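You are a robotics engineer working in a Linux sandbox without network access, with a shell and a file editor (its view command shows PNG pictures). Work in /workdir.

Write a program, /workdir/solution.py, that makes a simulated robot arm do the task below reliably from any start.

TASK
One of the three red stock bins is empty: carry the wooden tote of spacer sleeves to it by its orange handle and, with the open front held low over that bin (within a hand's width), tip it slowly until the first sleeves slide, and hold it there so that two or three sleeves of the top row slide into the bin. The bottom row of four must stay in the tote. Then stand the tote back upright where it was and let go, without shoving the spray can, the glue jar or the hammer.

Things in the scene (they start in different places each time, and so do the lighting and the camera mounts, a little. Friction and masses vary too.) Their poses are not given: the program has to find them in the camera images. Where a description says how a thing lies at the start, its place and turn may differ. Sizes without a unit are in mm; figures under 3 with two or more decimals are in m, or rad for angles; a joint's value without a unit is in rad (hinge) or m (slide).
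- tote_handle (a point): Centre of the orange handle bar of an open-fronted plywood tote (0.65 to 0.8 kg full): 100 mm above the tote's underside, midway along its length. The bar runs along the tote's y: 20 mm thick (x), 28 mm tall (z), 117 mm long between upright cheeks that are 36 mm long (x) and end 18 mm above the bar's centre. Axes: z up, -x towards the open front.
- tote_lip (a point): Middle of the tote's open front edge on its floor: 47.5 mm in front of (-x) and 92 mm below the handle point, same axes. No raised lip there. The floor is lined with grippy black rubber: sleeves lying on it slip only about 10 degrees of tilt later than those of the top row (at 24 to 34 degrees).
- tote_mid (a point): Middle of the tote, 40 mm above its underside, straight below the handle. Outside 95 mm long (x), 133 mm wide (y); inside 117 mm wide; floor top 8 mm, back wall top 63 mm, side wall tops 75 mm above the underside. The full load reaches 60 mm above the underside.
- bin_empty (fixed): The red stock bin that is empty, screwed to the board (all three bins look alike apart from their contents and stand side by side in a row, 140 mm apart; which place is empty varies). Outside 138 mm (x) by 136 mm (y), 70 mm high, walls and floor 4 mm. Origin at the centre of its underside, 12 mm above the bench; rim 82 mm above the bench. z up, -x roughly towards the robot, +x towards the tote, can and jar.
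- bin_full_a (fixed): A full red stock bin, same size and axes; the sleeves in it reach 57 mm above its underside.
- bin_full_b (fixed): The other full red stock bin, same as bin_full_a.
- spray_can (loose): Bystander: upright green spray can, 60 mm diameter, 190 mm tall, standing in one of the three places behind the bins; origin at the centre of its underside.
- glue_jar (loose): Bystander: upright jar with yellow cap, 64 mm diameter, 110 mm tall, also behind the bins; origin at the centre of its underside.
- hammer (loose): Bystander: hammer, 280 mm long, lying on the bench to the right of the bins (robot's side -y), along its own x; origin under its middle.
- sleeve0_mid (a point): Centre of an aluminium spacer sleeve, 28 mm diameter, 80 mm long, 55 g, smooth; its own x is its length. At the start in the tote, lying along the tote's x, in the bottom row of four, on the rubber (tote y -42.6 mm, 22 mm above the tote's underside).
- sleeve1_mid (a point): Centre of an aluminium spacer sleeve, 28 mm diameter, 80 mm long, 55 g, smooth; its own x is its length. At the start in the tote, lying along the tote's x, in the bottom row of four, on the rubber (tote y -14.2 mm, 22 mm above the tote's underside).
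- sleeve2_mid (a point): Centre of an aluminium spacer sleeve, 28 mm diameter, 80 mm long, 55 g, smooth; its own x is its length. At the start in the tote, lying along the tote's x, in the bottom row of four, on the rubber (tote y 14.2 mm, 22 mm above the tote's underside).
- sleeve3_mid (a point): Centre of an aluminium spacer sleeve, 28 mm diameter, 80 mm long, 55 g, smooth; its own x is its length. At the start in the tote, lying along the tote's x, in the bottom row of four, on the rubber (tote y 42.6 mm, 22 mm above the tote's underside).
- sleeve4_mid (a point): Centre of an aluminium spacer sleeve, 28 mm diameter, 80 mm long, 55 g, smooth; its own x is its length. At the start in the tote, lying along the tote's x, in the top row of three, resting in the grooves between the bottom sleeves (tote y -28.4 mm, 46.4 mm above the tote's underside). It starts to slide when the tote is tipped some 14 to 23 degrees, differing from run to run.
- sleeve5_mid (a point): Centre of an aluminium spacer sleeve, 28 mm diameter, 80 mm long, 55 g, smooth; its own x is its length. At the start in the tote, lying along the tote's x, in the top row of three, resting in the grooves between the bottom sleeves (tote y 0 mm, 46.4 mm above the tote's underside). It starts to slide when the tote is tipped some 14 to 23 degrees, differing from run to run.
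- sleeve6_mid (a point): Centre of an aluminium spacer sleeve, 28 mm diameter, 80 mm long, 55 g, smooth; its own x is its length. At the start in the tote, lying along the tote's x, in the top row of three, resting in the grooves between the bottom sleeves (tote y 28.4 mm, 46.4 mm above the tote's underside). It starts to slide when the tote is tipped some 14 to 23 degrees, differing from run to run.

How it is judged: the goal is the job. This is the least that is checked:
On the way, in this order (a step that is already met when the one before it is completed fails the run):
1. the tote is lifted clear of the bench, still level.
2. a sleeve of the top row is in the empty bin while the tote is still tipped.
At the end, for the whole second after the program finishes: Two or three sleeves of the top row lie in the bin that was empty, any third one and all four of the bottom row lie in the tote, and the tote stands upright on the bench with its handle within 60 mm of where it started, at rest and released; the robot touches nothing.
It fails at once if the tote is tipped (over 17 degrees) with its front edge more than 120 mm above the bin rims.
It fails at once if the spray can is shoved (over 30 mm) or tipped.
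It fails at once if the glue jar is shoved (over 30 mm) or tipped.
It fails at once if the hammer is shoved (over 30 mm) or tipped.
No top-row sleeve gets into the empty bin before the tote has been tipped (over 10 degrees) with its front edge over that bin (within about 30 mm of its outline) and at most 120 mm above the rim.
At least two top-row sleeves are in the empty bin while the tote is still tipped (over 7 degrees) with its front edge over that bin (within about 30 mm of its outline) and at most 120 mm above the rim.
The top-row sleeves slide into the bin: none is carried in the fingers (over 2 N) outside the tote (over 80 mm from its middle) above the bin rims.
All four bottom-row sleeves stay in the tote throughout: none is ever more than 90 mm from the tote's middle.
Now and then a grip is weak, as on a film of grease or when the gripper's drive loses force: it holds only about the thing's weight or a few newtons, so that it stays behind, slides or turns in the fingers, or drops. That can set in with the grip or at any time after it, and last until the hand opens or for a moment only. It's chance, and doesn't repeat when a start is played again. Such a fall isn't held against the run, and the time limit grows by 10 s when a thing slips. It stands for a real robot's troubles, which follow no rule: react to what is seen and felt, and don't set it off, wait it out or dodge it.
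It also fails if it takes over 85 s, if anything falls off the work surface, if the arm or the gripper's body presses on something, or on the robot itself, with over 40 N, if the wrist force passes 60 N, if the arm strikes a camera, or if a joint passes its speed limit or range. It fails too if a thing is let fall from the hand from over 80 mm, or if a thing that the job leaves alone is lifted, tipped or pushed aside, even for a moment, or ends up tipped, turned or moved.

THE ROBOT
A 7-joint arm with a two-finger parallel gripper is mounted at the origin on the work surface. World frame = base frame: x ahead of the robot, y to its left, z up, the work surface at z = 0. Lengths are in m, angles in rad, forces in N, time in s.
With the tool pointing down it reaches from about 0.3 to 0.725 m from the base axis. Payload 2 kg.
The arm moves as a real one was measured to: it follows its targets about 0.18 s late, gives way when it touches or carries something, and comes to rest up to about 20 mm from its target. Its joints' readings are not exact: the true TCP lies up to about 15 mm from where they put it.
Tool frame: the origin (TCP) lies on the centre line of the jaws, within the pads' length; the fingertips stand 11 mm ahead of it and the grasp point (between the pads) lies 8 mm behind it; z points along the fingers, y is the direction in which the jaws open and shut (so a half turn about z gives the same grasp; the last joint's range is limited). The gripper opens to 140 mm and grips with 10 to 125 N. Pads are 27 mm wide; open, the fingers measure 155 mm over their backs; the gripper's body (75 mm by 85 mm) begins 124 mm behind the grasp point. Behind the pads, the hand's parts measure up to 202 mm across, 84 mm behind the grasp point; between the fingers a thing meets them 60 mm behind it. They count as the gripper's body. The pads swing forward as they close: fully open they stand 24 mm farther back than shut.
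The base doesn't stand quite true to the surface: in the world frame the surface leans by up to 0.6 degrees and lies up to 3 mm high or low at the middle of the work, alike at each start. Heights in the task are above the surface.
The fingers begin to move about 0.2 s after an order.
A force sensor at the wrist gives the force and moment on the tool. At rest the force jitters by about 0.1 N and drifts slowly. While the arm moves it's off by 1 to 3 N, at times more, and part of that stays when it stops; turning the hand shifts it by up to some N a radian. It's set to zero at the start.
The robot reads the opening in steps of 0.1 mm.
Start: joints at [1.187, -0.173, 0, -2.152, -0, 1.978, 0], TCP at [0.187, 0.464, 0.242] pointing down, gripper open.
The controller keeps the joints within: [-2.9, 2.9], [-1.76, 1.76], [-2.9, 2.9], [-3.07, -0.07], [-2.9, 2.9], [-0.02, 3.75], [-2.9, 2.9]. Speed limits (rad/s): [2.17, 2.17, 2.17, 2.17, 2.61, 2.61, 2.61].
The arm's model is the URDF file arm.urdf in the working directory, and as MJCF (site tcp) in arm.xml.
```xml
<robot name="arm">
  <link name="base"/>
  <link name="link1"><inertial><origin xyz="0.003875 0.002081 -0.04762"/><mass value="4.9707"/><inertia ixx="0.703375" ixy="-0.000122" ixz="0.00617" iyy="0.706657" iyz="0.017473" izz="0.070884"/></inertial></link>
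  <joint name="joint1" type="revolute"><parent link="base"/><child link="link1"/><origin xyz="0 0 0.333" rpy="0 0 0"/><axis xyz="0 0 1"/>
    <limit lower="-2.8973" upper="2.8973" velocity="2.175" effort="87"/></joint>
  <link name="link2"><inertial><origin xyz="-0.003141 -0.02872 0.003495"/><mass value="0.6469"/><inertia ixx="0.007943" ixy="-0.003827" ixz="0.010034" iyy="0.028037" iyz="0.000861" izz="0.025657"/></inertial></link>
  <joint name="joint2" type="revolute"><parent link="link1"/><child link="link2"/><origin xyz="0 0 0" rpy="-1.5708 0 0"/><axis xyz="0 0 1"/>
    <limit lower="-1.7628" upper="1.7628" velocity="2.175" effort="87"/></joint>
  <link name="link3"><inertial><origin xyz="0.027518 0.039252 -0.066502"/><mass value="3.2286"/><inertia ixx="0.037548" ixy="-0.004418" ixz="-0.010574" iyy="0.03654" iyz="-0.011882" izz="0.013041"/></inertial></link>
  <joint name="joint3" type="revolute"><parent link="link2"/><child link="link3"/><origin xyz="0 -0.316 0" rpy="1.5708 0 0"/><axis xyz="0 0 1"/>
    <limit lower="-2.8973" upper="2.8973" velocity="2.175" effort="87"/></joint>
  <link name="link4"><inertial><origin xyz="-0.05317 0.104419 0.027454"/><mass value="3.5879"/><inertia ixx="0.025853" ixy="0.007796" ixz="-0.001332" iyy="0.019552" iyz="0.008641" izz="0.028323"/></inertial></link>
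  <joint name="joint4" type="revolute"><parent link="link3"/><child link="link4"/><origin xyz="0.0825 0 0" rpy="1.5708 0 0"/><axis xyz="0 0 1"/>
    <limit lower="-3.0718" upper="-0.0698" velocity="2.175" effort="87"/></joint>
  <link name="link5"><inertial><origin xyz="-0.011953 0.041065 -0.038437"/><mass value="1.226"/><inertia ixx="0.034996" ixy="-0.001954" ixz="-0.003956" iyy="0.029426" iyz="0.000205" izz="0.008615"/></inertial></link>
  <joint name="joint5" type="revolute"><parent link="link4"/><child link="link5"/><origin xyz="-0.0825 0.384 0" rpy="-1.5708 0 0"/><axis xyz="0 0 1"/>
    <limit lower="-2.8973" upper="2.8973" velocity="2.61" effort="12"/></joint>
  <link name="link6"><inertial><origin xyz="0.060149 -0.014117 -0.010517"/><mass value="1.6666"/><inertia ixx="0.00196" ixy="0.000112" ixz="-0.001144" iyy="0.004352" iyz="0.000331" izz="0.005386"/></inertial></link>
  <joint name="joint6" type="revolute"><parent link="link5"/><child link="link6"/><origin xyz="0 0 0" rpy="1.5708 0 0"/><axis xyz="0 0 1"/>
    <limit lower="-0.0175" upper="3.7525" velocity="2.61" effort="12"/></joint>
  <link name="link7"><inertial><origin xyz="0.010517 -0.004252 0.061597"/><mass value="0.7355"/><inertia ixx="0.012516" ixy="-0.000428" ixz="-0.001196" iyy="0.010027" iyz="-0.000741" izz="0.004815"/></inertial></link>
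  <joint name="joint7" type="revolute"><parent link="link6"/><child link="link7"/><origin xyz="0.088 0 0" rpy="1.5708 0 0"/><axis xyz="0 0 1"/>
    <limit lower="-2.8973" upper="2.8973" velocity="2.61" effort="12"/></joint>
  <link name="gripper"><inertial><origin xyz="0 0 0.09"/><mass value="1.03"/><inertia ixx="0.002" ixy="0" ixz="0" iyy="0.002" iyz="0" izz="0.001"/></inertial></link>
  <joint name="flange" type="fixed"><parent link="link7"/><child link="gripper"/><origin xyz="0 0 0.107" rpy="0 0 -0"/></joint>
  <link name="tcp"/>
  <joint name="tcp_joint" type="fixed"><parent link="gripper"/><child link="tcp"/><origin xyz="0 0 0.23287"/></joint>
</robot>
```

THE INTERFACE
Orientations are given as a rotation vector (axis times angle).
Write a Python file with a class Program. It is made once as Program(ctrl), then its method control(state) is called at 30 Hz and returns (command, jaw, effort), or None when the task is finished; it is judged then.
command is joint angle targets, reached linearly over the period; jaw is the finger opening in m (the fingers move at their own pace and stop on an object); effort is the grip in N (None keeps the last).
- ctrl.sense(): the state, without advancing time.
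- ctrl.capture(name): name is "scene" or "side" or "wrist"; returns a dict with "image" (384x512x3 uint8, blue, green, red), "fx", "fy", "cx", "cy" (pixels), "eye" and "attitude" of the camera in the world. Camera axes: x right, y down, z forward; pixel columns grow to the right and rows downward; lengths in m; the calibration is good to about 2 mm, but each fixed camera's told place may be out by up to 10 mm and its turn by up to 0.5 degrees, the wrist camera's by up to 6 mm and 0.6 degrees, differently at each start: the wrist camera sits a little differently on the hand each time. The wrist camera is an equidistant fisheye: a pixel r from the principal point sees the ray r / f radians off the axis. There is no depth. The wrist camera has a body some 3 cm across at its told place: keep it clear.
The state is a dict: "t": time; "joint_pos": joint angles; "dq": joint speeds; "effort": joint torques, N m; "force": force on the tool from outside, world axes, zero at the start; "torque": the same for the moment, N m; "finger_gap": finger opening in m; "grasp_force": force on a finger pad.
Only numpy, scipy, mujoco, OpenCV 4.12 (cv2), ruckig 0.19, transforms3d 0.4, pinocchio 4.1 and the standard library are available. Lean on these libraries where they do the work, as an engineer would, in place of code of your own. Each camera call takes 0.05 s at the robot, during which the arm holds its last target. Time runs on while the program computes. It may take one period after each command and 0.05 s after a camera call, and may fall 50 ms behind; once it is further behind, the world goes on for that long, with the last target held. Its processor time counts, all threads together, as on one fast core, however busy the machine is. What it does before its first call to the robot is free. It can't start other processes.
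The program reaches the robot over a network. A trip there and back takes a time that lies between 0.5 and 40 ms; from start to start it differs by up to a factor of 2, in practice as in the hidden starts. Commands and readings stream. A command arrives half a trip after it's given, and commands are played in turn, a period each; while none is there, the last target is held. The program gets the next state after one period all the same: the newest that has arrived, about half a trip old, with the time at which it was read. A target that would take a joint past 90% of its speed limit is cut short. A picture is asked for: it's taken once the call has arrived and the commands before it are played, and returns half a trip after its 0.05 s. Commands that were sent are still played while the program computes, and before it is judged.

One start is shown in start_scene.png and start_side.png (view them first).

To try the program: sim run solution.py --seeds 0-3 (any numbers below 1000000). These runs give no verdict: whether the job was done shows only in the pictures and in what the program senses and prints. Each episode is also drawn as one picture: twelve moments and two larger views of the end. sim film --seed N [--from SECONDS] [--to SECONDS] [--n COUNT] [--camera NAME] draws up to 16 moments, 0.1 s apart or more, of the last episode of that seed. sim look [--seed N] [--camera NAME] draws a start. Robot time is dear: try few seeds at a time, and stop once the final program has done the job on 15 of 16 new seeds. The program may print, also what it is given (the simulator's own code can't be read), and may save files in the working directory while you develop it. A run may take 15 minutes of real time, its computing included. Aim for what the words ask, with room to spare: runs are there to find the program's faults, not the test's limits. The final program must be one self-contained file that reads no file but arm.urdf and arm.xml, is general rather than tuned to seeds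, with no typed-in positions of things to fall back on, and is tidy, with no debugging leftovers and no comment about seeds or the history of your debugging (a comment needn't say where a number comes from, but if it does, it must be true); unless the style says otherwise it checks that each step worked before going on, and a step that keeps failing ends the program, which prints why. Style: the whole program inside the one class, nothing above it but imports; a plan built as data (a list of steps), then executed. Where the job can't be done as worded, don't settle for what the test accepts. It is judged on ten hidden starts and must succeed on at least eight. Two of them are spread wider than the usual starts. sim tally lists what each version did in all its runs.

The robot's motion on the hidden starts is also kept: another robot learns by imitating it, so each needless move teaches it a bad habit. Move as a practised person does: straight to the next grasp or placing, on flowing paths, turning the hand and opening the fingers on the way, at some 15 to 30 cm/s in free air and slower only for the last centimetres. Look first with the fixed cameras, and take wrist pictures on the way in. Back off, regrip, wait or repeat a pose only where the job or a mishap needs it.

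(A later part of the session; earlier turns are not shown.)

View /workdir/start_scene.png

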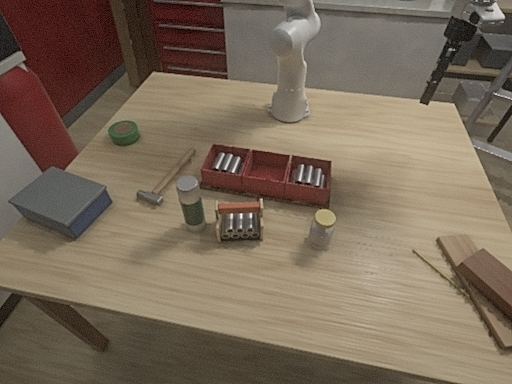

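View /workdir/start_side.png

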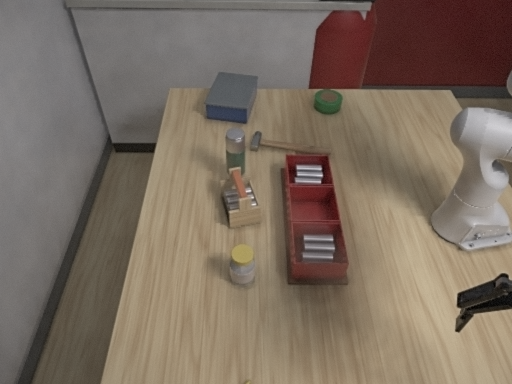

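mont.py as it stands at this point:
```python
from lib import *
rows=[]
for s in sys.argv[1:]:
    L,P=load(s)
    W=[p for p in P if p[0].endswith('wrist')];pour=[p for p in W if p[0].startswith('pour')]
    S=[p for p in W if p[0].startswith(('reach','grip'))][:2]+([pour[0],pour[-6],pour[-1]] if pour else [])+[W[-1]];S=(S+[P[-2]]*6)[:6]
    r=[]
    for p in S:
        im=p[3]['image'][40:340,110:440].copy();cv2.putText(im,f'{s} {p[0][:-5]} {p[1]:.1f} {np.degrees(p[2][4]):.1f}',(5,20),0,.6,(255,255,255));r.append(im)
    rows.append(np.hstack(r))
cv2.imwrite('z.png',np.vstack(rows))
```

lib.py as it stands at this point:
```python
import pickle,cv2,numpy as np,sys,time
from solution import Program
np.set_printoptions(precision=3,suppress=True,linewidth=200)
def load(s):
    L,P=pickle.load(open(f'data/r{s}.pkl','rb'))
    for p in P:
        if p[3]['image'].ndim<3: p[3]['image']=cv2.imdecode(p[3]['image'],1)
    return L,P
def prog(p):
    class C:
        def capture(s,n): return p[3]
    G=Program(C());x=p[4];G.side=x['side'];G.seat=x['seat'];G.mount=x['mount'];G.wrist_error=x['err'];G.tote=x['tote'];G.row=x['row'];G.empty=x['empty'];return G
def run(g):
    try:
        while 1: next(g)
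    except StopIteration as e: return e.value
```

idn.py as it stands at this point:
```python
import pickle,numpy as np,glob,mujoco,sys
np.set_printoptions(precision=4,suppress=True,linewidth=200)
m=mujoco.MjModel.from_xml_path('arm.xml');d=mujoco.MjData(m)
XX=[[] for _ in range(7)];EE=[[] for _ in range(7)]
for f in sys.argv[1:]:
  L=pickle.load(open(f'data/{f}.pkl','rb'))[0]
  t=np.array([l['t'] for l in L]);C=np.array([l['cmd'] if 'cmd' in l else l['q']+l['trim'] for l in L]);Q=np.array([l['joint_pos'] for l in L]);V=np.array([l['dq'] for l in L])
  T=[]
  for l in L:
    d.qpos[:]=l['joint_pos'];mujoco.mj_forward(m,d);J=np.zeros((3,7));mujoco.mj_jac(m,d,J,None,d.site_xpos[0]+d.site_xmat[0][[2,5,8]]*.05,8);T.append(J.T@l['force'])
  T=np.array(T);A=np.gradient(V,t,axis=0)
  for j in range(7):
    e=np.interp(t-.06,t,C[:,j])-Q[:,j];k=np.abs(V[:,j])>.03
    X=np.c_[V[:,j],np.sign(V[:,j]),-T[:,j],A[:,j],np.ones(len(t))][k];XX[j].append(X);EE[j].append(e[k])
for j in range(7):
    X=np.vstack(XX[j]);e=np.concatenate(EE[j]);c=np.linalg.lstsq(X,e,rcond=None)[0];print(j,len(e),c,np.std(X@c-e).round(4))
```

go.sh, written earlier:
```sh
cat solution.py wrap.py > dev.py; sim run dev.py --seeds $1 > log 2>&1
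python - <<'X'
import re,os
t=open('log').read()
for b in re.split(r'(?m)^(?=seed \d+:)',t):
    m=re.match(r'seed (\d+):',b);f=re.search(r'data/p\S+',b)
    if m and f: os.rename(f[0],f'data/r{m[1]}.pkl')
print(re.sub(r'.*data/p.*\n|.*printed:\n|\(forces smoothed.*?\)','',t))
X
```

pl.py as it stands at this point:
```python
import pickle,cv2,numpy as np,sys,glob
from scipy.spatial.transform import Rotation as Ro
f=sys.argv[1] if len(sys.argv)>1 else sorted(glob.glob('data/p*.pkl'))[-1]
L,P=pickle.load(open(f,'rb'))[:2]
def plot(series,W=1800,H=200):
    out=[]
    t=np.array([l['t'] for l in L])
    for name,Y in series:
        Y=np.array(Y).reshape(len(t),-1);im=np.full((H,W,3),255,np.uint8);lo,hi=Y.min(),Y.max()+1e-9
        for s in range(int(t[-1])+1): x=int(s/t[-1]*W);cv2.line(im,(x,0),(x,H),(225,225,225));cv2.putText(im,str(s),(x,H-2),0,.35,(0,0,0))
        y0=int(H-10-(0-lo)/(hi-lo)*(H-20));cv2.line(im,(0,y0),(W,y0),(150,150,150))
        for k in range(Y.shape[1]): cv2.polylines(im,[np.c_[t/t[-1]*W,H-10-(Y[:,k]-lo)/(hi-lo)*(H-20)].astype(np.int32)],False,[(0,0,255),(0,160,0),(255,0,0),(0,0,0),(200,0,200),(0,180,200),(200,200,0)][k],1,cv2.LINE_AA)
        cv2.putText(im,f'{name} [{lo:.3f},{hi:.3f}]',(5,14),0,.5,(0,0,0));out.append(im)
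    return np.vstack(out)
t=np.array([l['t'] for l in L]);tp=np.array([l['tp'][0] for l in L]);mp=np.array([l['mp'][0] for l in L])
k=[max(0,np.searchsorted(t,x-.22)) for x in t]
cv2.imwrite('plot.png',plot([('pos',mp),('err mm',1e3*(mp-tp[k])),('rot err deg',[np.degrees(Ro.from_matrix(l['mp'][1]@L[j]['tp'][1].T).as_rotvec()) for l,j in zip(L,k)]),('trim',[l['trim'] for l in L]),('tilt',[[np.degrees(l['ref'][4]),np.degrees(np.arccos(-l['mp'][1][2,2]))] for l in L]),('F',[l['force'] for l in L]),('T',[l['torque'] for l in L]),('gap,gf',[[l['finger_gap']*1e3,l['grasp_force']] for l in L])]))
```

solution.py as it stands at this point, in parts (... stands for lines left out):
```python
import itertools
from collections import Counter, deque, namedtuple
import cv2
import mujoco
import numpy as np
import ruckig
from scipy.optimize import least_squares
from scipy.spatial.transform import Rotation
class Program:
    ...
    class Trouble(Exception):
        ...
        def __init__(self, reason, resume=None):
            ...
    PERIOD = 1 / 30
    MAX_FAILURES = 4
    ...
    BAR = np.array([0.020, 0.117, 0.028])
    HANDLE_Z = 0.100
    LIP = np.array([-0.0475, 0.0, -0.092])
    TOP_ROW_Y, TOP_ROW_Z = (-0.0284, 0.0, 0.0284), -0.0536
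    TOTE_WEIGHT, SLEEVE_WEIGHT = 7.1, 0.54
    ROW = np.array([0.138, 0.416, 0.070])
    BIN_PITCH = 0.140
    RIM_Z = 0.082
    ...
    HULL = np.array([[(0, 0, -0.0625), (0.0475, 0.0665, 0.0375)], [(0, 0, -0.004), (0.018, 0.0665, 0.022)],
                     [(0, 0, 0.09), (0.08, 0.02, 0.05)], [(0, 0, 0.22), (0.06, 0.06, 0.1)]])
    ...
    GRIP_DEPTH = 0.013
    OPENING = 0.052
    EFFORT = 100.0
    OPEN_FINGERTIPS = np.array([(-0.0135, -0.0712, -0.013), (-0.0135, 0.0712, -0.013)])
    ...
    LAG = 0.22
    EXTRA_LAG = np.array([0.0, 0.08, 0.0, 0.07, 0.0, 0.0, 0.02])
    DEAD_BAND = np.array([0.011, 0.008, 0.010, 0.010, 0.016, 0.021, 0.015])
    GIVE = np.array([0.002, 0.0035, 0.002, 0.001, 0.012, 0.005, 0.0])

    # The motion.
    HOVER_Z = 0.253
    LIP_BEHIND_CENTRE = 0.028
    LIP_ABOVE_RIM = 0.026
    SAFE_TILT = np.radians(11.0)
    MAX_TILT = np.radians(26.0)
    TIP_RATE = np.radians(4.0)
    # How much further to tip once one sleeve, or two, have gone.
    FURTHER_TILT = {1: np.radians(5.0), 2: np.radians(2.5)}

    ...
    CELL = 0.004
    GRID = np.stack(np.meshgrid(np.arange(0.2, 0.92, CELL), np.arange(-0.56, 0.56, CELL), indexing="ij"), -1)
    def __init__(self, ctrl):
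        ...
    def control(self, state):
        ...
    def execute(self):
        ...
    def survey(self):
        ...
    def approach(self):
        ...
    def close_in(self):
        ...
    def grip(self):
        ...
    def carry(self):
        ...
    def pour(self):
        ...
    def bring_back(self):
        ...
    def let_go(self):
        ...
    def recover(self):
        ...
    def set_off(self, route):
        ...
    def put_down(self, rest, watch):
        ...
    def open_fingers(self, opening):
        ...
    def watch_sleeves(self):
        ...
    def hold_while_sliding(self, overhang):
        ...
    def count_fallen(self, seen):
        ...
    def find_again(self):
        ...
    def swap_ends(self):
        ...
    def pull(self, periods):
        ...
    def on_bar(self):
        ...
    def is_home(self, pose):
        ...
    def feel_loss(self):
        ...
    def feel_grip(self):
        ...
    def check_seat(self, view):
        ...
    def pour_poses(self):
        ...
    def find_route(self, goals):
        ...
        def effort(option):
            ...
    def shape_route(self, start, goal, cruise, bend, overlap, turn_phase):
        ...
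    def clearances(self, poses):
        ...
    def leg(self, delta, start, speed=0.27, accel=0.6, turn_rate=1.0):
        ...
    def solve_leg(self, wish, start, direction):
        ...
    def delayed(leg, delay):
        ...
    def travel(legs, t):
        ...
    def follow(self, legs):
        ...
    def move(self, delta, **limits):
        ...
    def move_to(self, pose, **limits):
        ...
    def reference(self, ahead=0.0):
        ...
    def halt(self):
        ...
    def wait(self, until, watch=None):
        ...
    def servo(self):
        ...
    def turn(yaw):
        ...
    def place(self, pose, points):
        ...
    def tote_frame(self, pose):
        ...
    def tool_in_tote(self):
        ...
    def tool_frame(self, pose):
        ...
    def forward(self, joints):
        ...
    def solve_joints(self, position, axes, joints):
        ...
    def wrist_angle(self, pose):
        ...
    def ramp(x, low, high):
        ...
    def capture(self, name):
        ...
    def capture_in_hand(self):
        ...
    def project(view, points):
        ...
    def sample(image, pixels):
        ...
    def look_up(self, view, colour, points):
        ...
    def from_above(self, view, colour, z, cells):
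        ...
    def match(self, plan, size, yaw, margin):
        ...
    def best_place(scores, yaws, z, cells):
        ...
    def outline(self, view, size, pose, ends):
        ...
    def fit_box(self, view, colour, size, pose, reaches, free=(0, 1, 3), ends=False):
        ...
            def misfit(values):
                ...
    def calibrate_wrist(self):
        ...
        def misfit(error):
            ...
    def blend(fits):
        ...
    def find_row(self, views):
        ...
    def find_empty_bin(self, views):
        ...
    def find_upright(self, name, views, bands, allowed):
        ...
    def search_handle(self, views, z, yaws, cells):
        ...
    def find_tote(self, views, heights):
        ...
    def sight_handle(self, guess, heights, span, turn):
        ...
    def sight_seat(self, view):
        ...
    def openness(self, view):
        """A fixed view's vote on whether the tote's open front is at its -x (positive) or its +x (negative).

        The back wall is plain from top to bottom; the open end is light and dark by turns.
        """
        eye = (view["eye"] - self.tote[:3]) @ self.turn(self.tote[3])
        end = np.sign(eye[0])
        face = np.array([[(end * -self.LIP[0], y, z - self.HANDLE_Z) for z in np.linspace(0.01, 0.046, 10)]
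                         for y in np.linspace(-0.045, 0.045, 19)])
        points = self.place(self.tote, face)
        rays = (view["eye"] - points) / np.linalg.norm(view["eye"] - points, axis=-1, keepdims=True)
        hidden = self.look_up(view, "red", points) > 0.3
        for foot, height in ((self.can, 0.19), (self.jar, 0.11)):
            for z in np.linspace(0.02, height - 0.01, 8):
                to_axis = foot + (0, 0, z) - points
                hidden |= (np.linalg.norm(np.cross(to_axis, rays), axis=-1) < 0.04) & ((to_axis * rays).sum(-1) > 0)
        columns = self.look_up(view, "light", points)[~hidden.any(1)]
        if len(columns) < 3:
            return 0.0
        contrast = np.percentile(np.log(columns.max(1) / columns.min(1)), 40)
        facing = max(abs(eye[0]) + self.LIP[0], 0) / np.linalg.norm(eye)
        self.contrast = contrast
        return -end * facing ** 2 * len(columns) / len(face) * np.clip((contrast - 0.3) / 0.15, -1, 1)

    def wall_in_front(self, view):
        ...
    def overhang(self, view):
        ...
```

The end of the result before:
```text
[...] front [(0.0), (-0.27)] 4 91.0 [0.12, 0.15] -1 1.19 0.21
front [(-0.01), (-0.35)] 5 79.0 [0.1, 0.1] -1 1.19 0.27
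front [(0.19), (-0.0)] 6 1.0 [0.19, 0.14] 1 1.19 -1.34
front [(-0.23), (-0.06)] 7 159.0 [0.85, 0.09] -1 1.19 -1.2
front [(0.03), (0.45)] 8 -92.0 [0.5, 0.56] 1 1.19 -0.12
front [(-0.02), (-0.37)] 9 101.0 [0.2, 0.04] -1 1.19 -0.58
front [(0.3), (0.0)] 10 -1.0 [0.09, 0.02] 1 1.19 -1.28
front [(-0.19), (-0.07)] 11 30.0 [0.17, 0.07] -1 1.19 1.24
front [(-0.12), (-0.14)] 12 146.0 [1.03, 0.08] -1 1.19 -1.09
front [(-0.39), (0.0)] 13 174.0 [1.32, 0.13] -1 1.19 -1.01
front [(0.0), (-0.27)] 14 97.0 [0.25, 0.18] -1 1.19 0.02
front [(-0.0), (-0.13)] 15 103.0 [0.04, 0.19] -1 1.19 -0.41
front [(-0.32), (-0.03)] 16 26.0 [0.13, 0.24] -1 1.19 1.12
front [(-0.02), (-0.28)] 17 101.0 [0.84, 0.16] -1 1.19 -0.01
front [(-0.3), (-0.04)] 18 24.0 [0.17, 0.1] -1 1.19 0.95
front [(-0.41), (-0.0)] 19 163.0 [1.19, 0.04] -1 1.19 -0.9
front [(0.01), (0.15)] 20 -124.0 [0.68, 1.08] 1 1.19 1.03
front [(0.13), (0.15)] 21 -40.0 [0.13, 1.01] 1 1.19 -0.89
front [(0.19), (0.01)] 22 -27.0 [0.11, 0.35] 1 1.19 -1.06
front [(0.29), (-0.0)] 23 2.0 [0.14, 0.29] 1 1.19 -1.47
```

```bash
cd /workdir; sed -i 's/(contrast - 0.3) \/ 0.15/(contrast - 0.35) \/ 0.15/' solution.py; bash go.sh 3,9; cp solution.py keep.py; sed -i 's/LIP_BEHIND_CENTRE = 0.028/LIP_BEHIND_CENTRE = 0.05/;s/LIP_ABOVE_RIM = 0.026/LIP_ABOVE_RIM = 0.05/' solution.py; bash go.sh 16,2; cp keep.py solution.py; python mont.py 3 9 16 2; python pl.py data/r2.pkl
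```

View /workdir/z.png

View /workdir/plot.png

```text
seed 3: ran (25.08 s, 0.18 s of it while the program computed)
  peaks : {'wrist_N': 9.14, 'joint_speed': 0.31}
    wrist error [1.  0.2 1.9]
    front [np.float64(0.05), np.float64(0.34)]
    handle [ 0.6213 -0.0058  0.1139 -1.8878] [ 5. -6. 14. -6.] 0.86
    route (7, np.float64(19.369724935215064), 0.0, (0.15, -0.05), 0.55, 0, array([0.04307854, 0.04004024, 0.01097697]))
    lost 3.28 True 21.1 17.6
    route (6, np.float64(-19.369724935215075), 0.03, None, 0.55, 0, array([0.04307854, 0.02546085, 0.01190862]))
    handle [ 0.6207 -0.0079  0.1145 -1.906 ] [ -1.  -2.   1. -18.] 0.92
    Finished: 3 sleeves poured by weight, and the tote is back.
    seats [-0.9 -6.2 -7.  17.5  0.8] [-0.9 -6.2 -7.3 12.7  0.8] [-0.4 -5.9 -6.6 27.9  0.9]
seed 9: ran (21.98 s, 0.11 s of it while the program computed)
  peaks : {'wrist_N': 9.93, 'joint_speed': 0.34}
    wrist error [-1.7  0.6  0.5]
    front [np.float64(-0.01), np.float64(-0.36)]
    handle [ 0.5728 -0.259   0.1108  1.8057] [  3. -23.  11.  27.] 0.86
    route (0, np.float64(-9.848978425363747), 0.0, None, 0.55, 0, array([0.09526447, 0.18447649, 0.01449629]))
    lost 2.99 True 18.7 15.1
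    route (0, np.float64(9.848978425363747), 0.0, None, 0.55, 0, array([0.09560257, 0.18533144, 0.01375493]))
    handle [ 0.5726 -0.2593  0.1106  1.8064] [-0. -0. -0.  1.] 0.86
    Finished: 3 sleeves poured by weight, and the tote is back.
    seats [ 0.6  1.7 -3.5  2.3  0.7] [ -0.5   1.5  -6.1 -28.3   0.6] [ 1.4  1.7 -3.5 23.8  0.7]
seed 3 drawn, picture: /workdir/pics/film_37_3.png
seed 9 drawn, picture: /workdir/pics/film_37_9.png
2 run

seed 16: ran (21.49 s, 0.12 s of it while the program computed)
  peaks : {'wrist_N': 9.91, 'joint_speed': 0.31}
    wrist error [ 1.5 -3.5  1.3]
    front [np.float64(-0.32), np.float64(-0.06)]
    handle [ 0.6186 -0.003   0.1158  0.4334] [  3.  -2.  16. -21.] 0.89
    route (0, np.float64(-27.18215327692066), 0.0, None, 0.55, 0, array([0.06327353, 0.07003477, 0.03477212]))
    lost 2.97 True 21.5 14.7
    route (0, np.float64(27.18215327692065), 0.0, None, 0.55, 0, array([0.06327353, 0.07013448, 0.0345766 ]))
    handle [ 0.6204 -0.0012  0.1143  0.4512] [ 2.  2. -1. 18.] 0.92
    Finished: 3 sleeves poured by weight, and the tote is back.
    seats [ -0.8   4.   -7.2 -17.2   0.8] [ -0.8   3.9  -7.7 -24.1   0.8] [ 0.2  4.  -7.2 23.9  0.9]
seed 2: ran (25.38 s, 0.18 s of it while the program computed)
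  peaks : {'wrist_N': 9.66, 'joint_speed': 0.4}
    wrist error [-0.3 -3.5 -2.9]
    front [np.float64(-0.41), np.float64(-0.05)]
    handle [ 0.6108 -0.2633  0.1122  0.6917] [ -8. -21.  12.  26.] 0.92
    route (37, np.float64(44.6366668707295), 0.0, (0.15, 0.11), 0.55, 0, array([0.03662277, 0.08520986, 0.03549755]))
    lost 3.37 True 17.9 16.8
    route (38, np.float64(-44.6366668707295), 0.0, (0.5, -0.11), 0.55, 0, array([0.05148162, 0.10047135, 0.03915478]))
    handle [ 0.6114 -0.261   0.11    0.6861] [ 1.  2. -2. -6.] 1.0
    Finished: 3 sleeves poured by weight, and the tote is back.
    seats [ 0.8  4.5 -6.5 23.5  0.8] [ 0.5  4.4 -6.5  5.2  0.8] [ 0.9  5.  -2.4 23.5  0.9]
seed 2 drawn, picture: /workdir/pics/film_39_2.png
seed 16 drawn, picture: /workdir/pics/film_39_16.png
2 run
```

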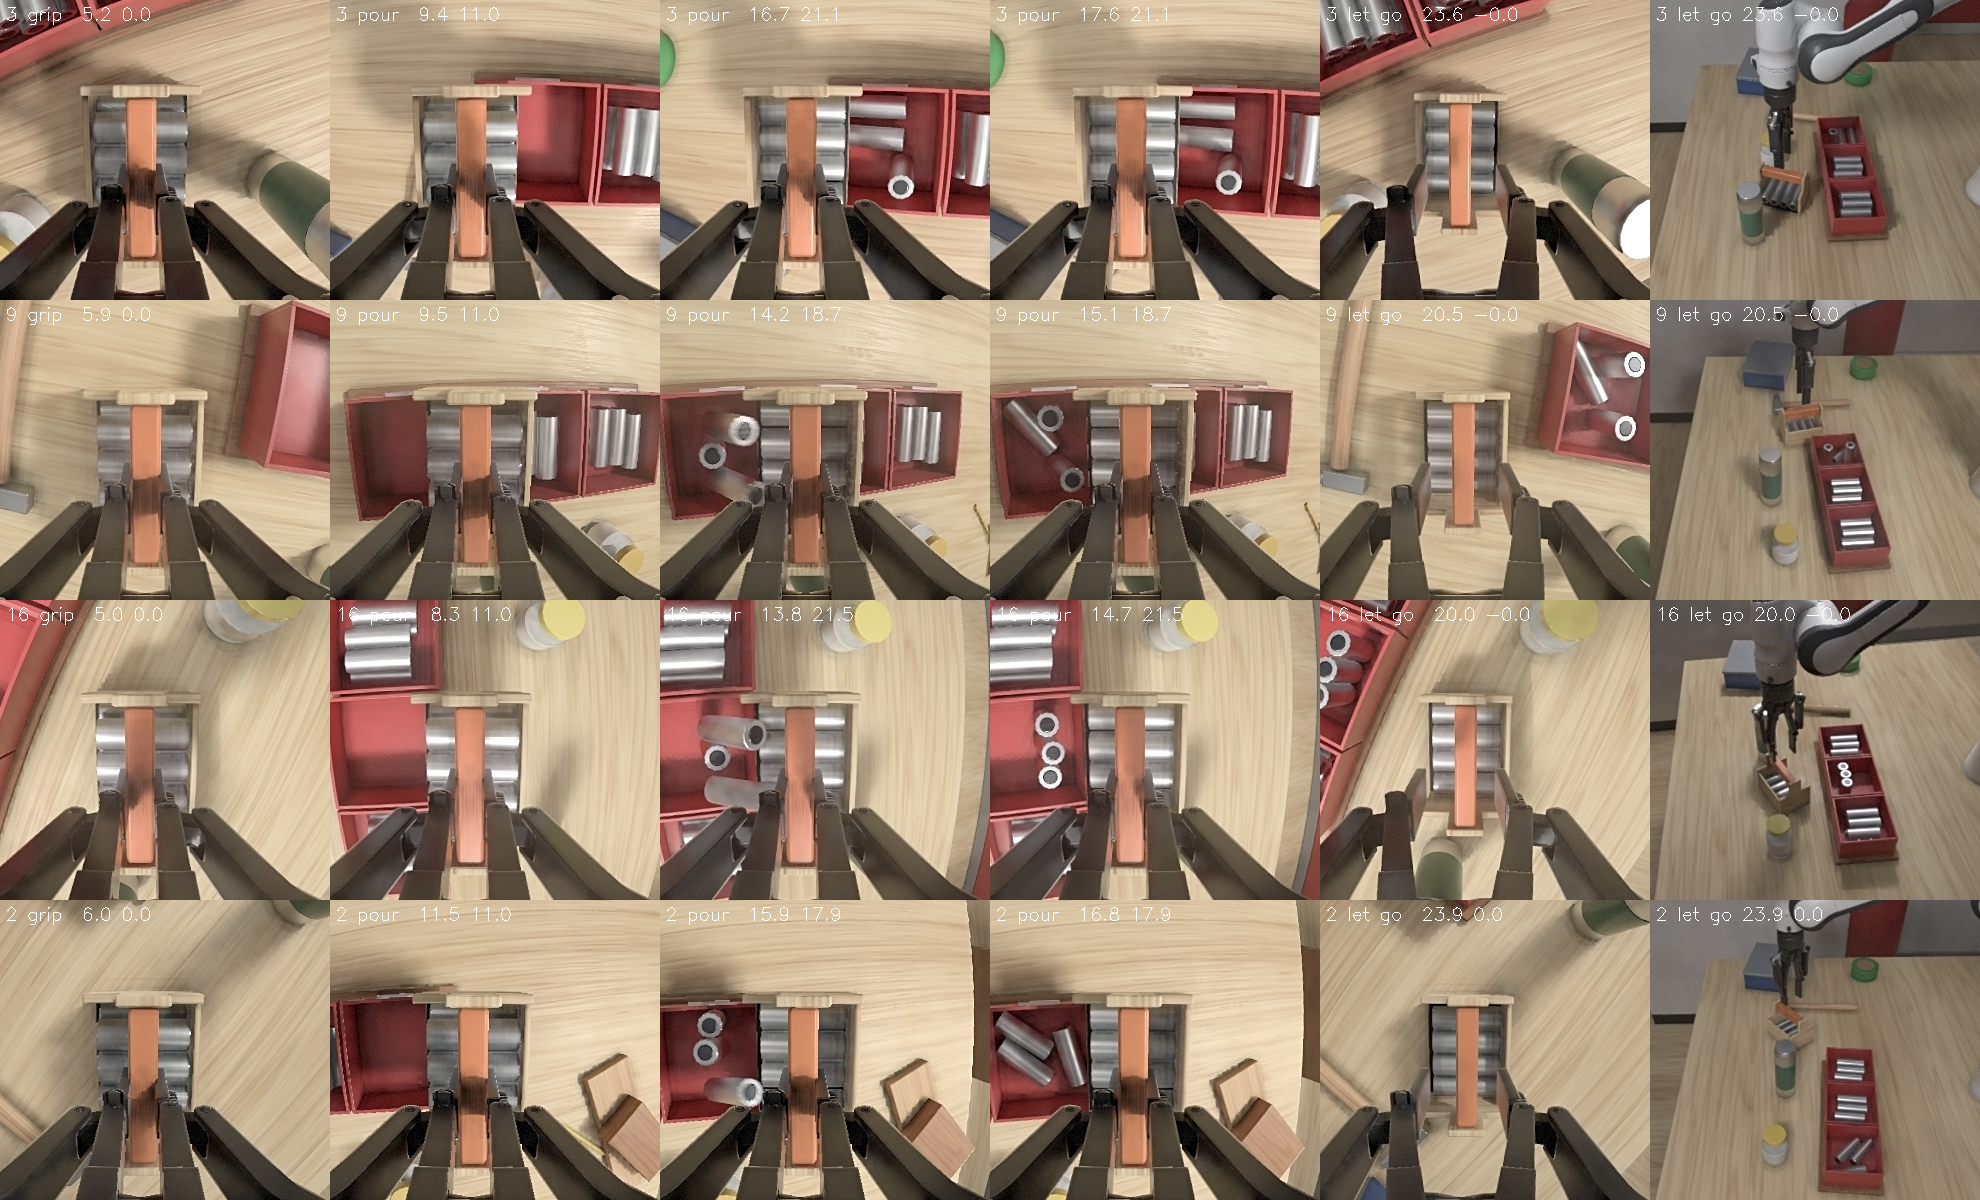

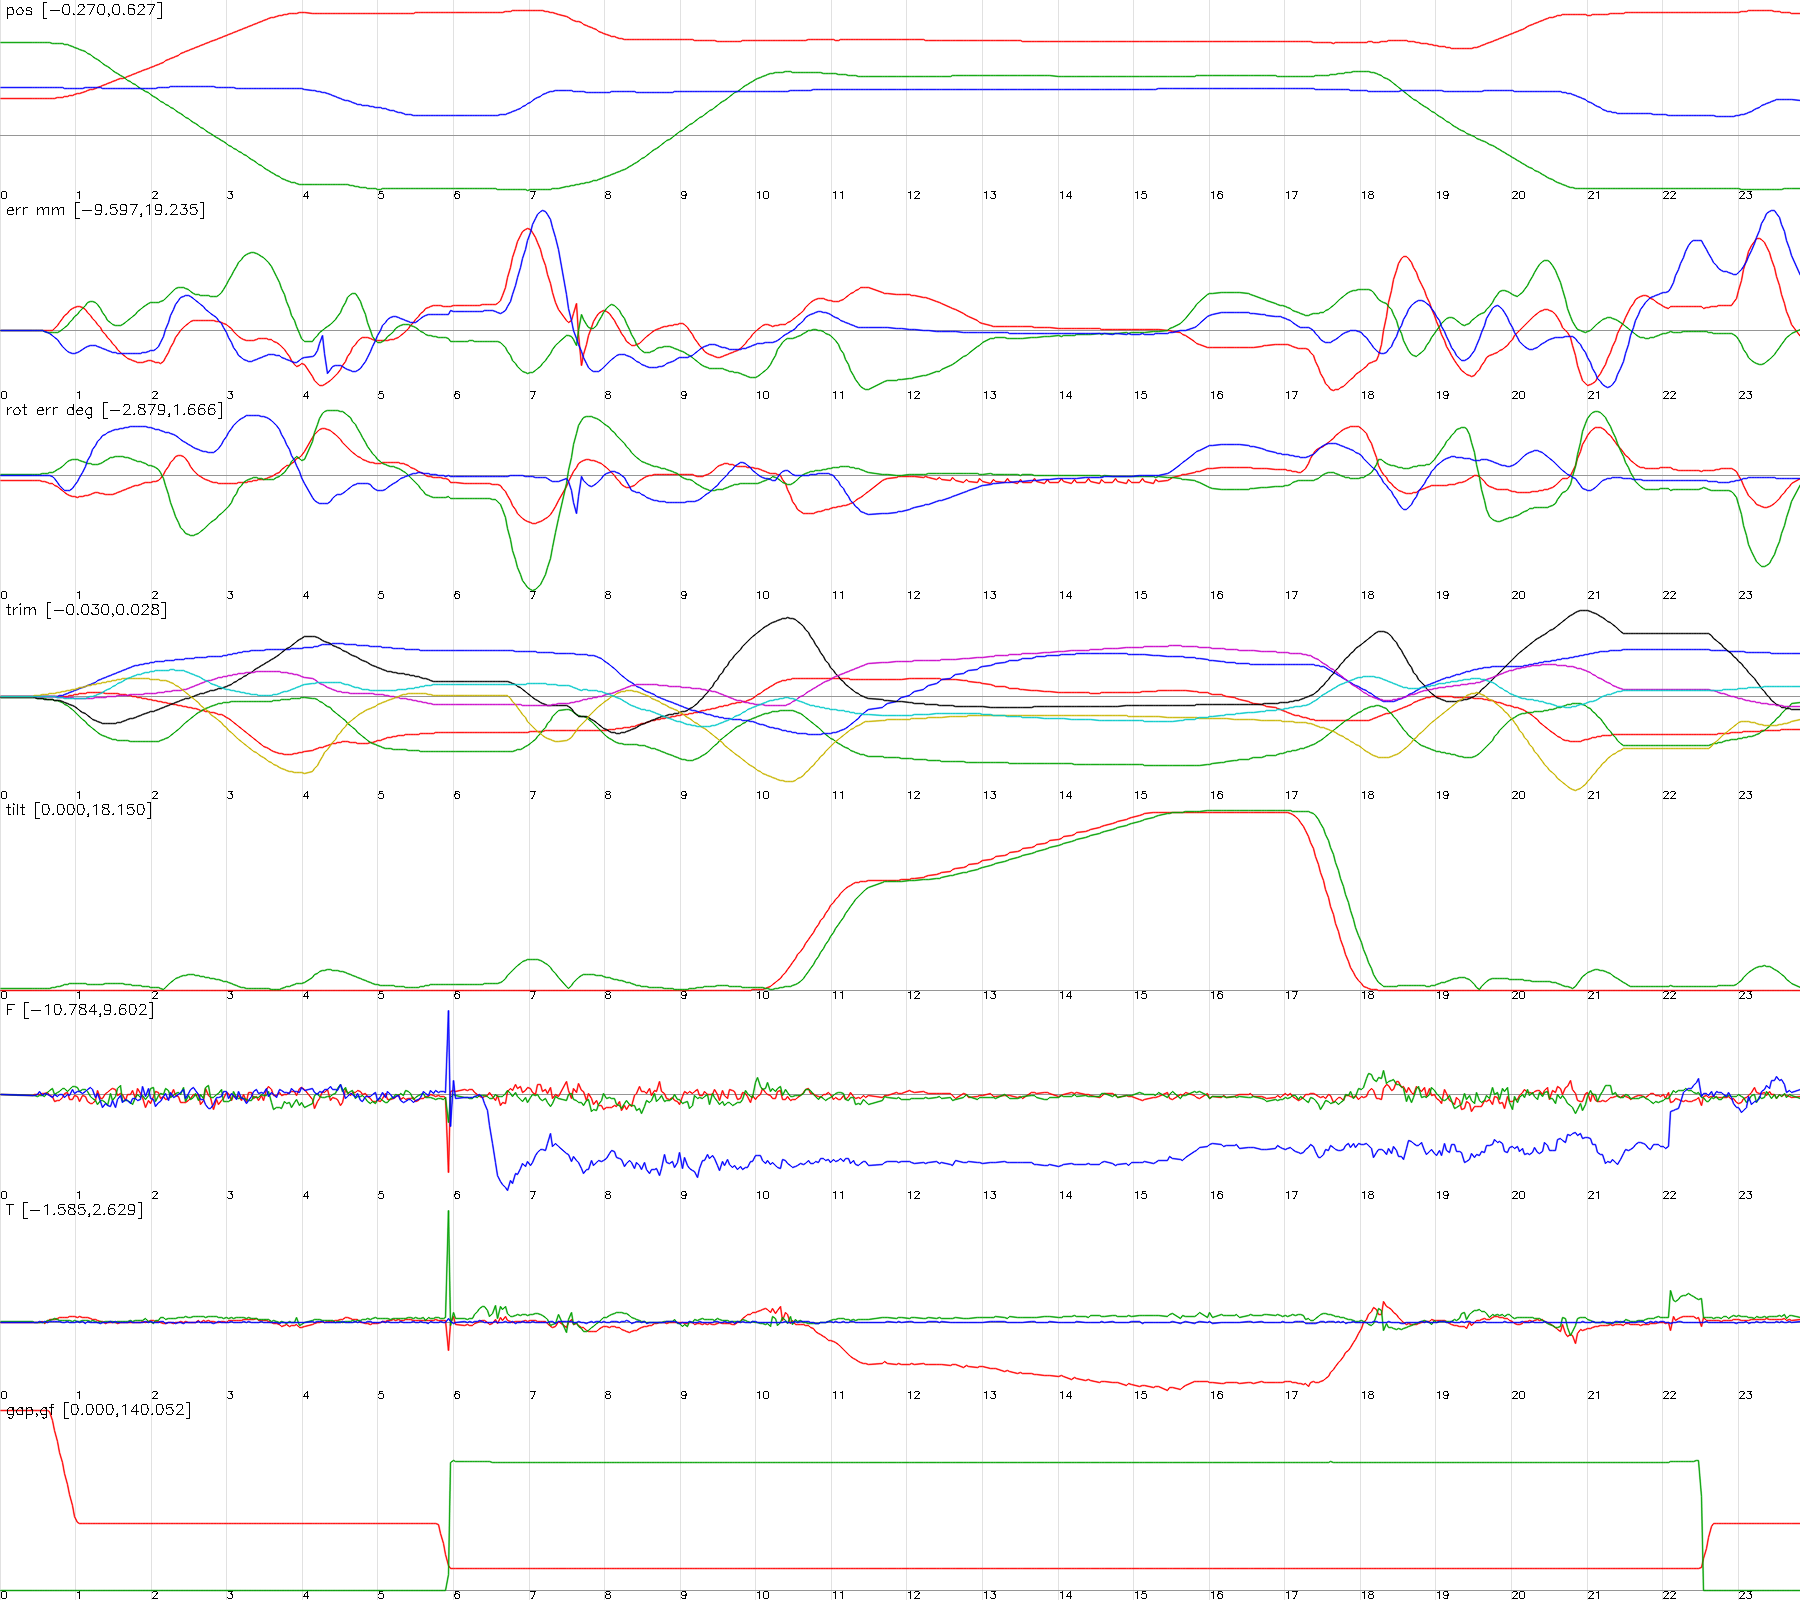

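```bash
cd /workdir; cat > t2.py <<'E'
from lib import *
import sys
sys.argv=['x','data/r2.pkl'];exec(open('pl.py').read().split('t=np.array([l[\'t\'] for l in L]);tp')[0])
out=[]
for s in (2,3,16):
    L,P=load(s);t=np.array([l['t'] for l in L]);Q=np.array([l['q'] for l in L]);M=np.array([l['joint_pos'] for l in L]);V=np.array([l['dq'] for l in L])
    E=M-np.array([np.interp(t-.22,t,c) for c in Q.T]).T
    out.append(plot([('err j2 j4 j6',E[:,[1,3,5]]),('vel',V[:,[1,3,5]])]))
cv2.imwrite('plot.png',np.vstack(out))
ims=[]
for s in (2,9):
  L,P=load(s);S=[p for p in P if p[0].split()[0] in('grip','carry','pour')]
  for p in S[:3]+S[3::6]:
    G=prog(p);v=G.capture_in_hand();G.sight_seat(v);print(s,p[0],G.seats[-1])
    pr=G.look_up(v,'warm',np.array([[(0,G.side*y,.014) for y in np.arange(.05,.072,.001)]]));print('    ',(pr*100).round().astype(int))
    ims.append(cv2.resize(v['image'][110:330,215:300],None,fx=1.5,fy=1.5))
cv2.imwrite('z.png',np.hstack(ims))
E
python t2.py; python idn.py r2 r3 r16 r9 r19
```

View /workdir/plot.png

View /workdir/z.png

```text
2 grip wrist [ 0.841  4.534 -5.99  23.67   0.806]
     [[30 22 14  8  5  4  3  4  4  4  4  5  5  5  4  4  4  4  3  3  3  3]]
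2 carry wrist [ 0.728  4.502 -6.234 17.933  0.806]
     [[30 22 14  8  5  4  3  3  3  4  4  5  5  6  6  6  6  6  6  6  6  6]]
2 pour wrist [ 0.486  4.429 -3.189  9.511  0.833]
     [[74 61 37 18  8  5  3  3  3  3  4  4  4  4  5  6  6  4  4  5  6  6]]
2 pour wrist [ 0.655  4.467 -2.951 12.987  0.833]
     [[74 60 35 17  8  5  3  3  3  3  4  5  5  5  6  6  6  6  6  6  5  5]]
2 pour wrist [ 0.789  4.504 -2.9   17.782  0.806]
     [[75 62 37 18  8  5  3  3  3  3  4  4  4  4  4  4  4  4  4  4  4  4]]
2 pour wrist [ 0.833  4.514 -2.925 16.359  0.833]
     [[74 62 36 17  8  5  3  3  3  3  3  3  4  3  3  3  4  4  4  4  4  4]]
2 pour wrist [ 0.799  4.426 -3.081 15.654  0.806]
     [[74 61 36 18  8  5  4  3  3  3  3  3  3  3  3  4  4  3  3  3  3  4]]
2 pour wrist [ 0.998  4.438 -3.219 12.044  0.806]
     [[75 62 37 18  9  5  4  3  3  3  3  3  3  3  3  3  3  3  3  4  5  5]]
9 grip wrist [ 1.275  1.737 -3.306 18.421  0.778]
     [[48 48 47 42 32 19 11  8  7  6  5  5  5  6  7  7  8  8  8  8  8  8]]
9 carry wrist [ 0.167  1.554 -3.829 -0.215  0.667]
     [[49 49 48 43 32 20 12  9  7  6  6  6  6  6  6  6  5  6  6  6  5  5]]
9 pour wrist [ 0.487  1.609 -4.404  1.096  0.694]
     [[48 47 43 36 27 17 11  9  8  8  7  6  7  8 10  9  9  9  9  9 10 10]]
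9 pour wrist [ 0.351  1.643 -4.305  0.816  0.667]
     [[48 47 43 35 26 17 12  9  8  7  7  6  6  7  8  8  8  7  7  6  6  7]]
9 pour wrist [ 0.303  1.751 -4.098  3.128  0.667]
     [[47 46 43 36 27 18 12 10  8  7  6  4  3  2  0  0  0  0  0  0  0  0]]
9 pour wrist [ 0.249  1.585 -4.914 -2.411  0.667]
     [[49 48 42 35 27 17 12 10  9  8  6  5  4  3  2  0  0  0  0  0  0  1]]
9 pour wrist [ 0.283  1.561 -5.11  -2.405  0.694]
     [[49 46 41 34 26 18 12 10  8  6  6  4  3  1  0  0  0  0  0  0  0  0]]
9 pour wrist [ 0.324  1.591 -5.581 -0.488  0.694]
     [[50 48 42 34 26 18 13 10  8  7  6  4  3  1  0  0  0  0  0  0  0  0]]
9 pour wrist [ 1.046  1.652 -5.927 -8.414  0.667]
     [[50 46 39 32 24 16 12 10  9  7  6  4  3  2  1  0  0  0  0  0  0  0]]
0 1351 [ 0.1597  0.0136  0.0019  0.0009 -0.0045] 0.0072
1 1699 [ 0.2422  0.0086  0.004   0.0262 -0.0088] 0.0121
2 1294 [ 0.1331  0.014  -0.0006  0.0175  0.007 ] 0.0092
3 1776 [0.242  0.0122 0.0016 0.0214 0.0041] 0.0131
4 961 [0.1645 0.0199 0.0112 0.011  0.0029] 0.0077
5 1496 [ 0.1426  0.0312  0.0024  0.0141 -0.0103] 0.0111
6 1344 [ 0.173   0.0192 -0.      0.0132  0.0002] 0.0072
```

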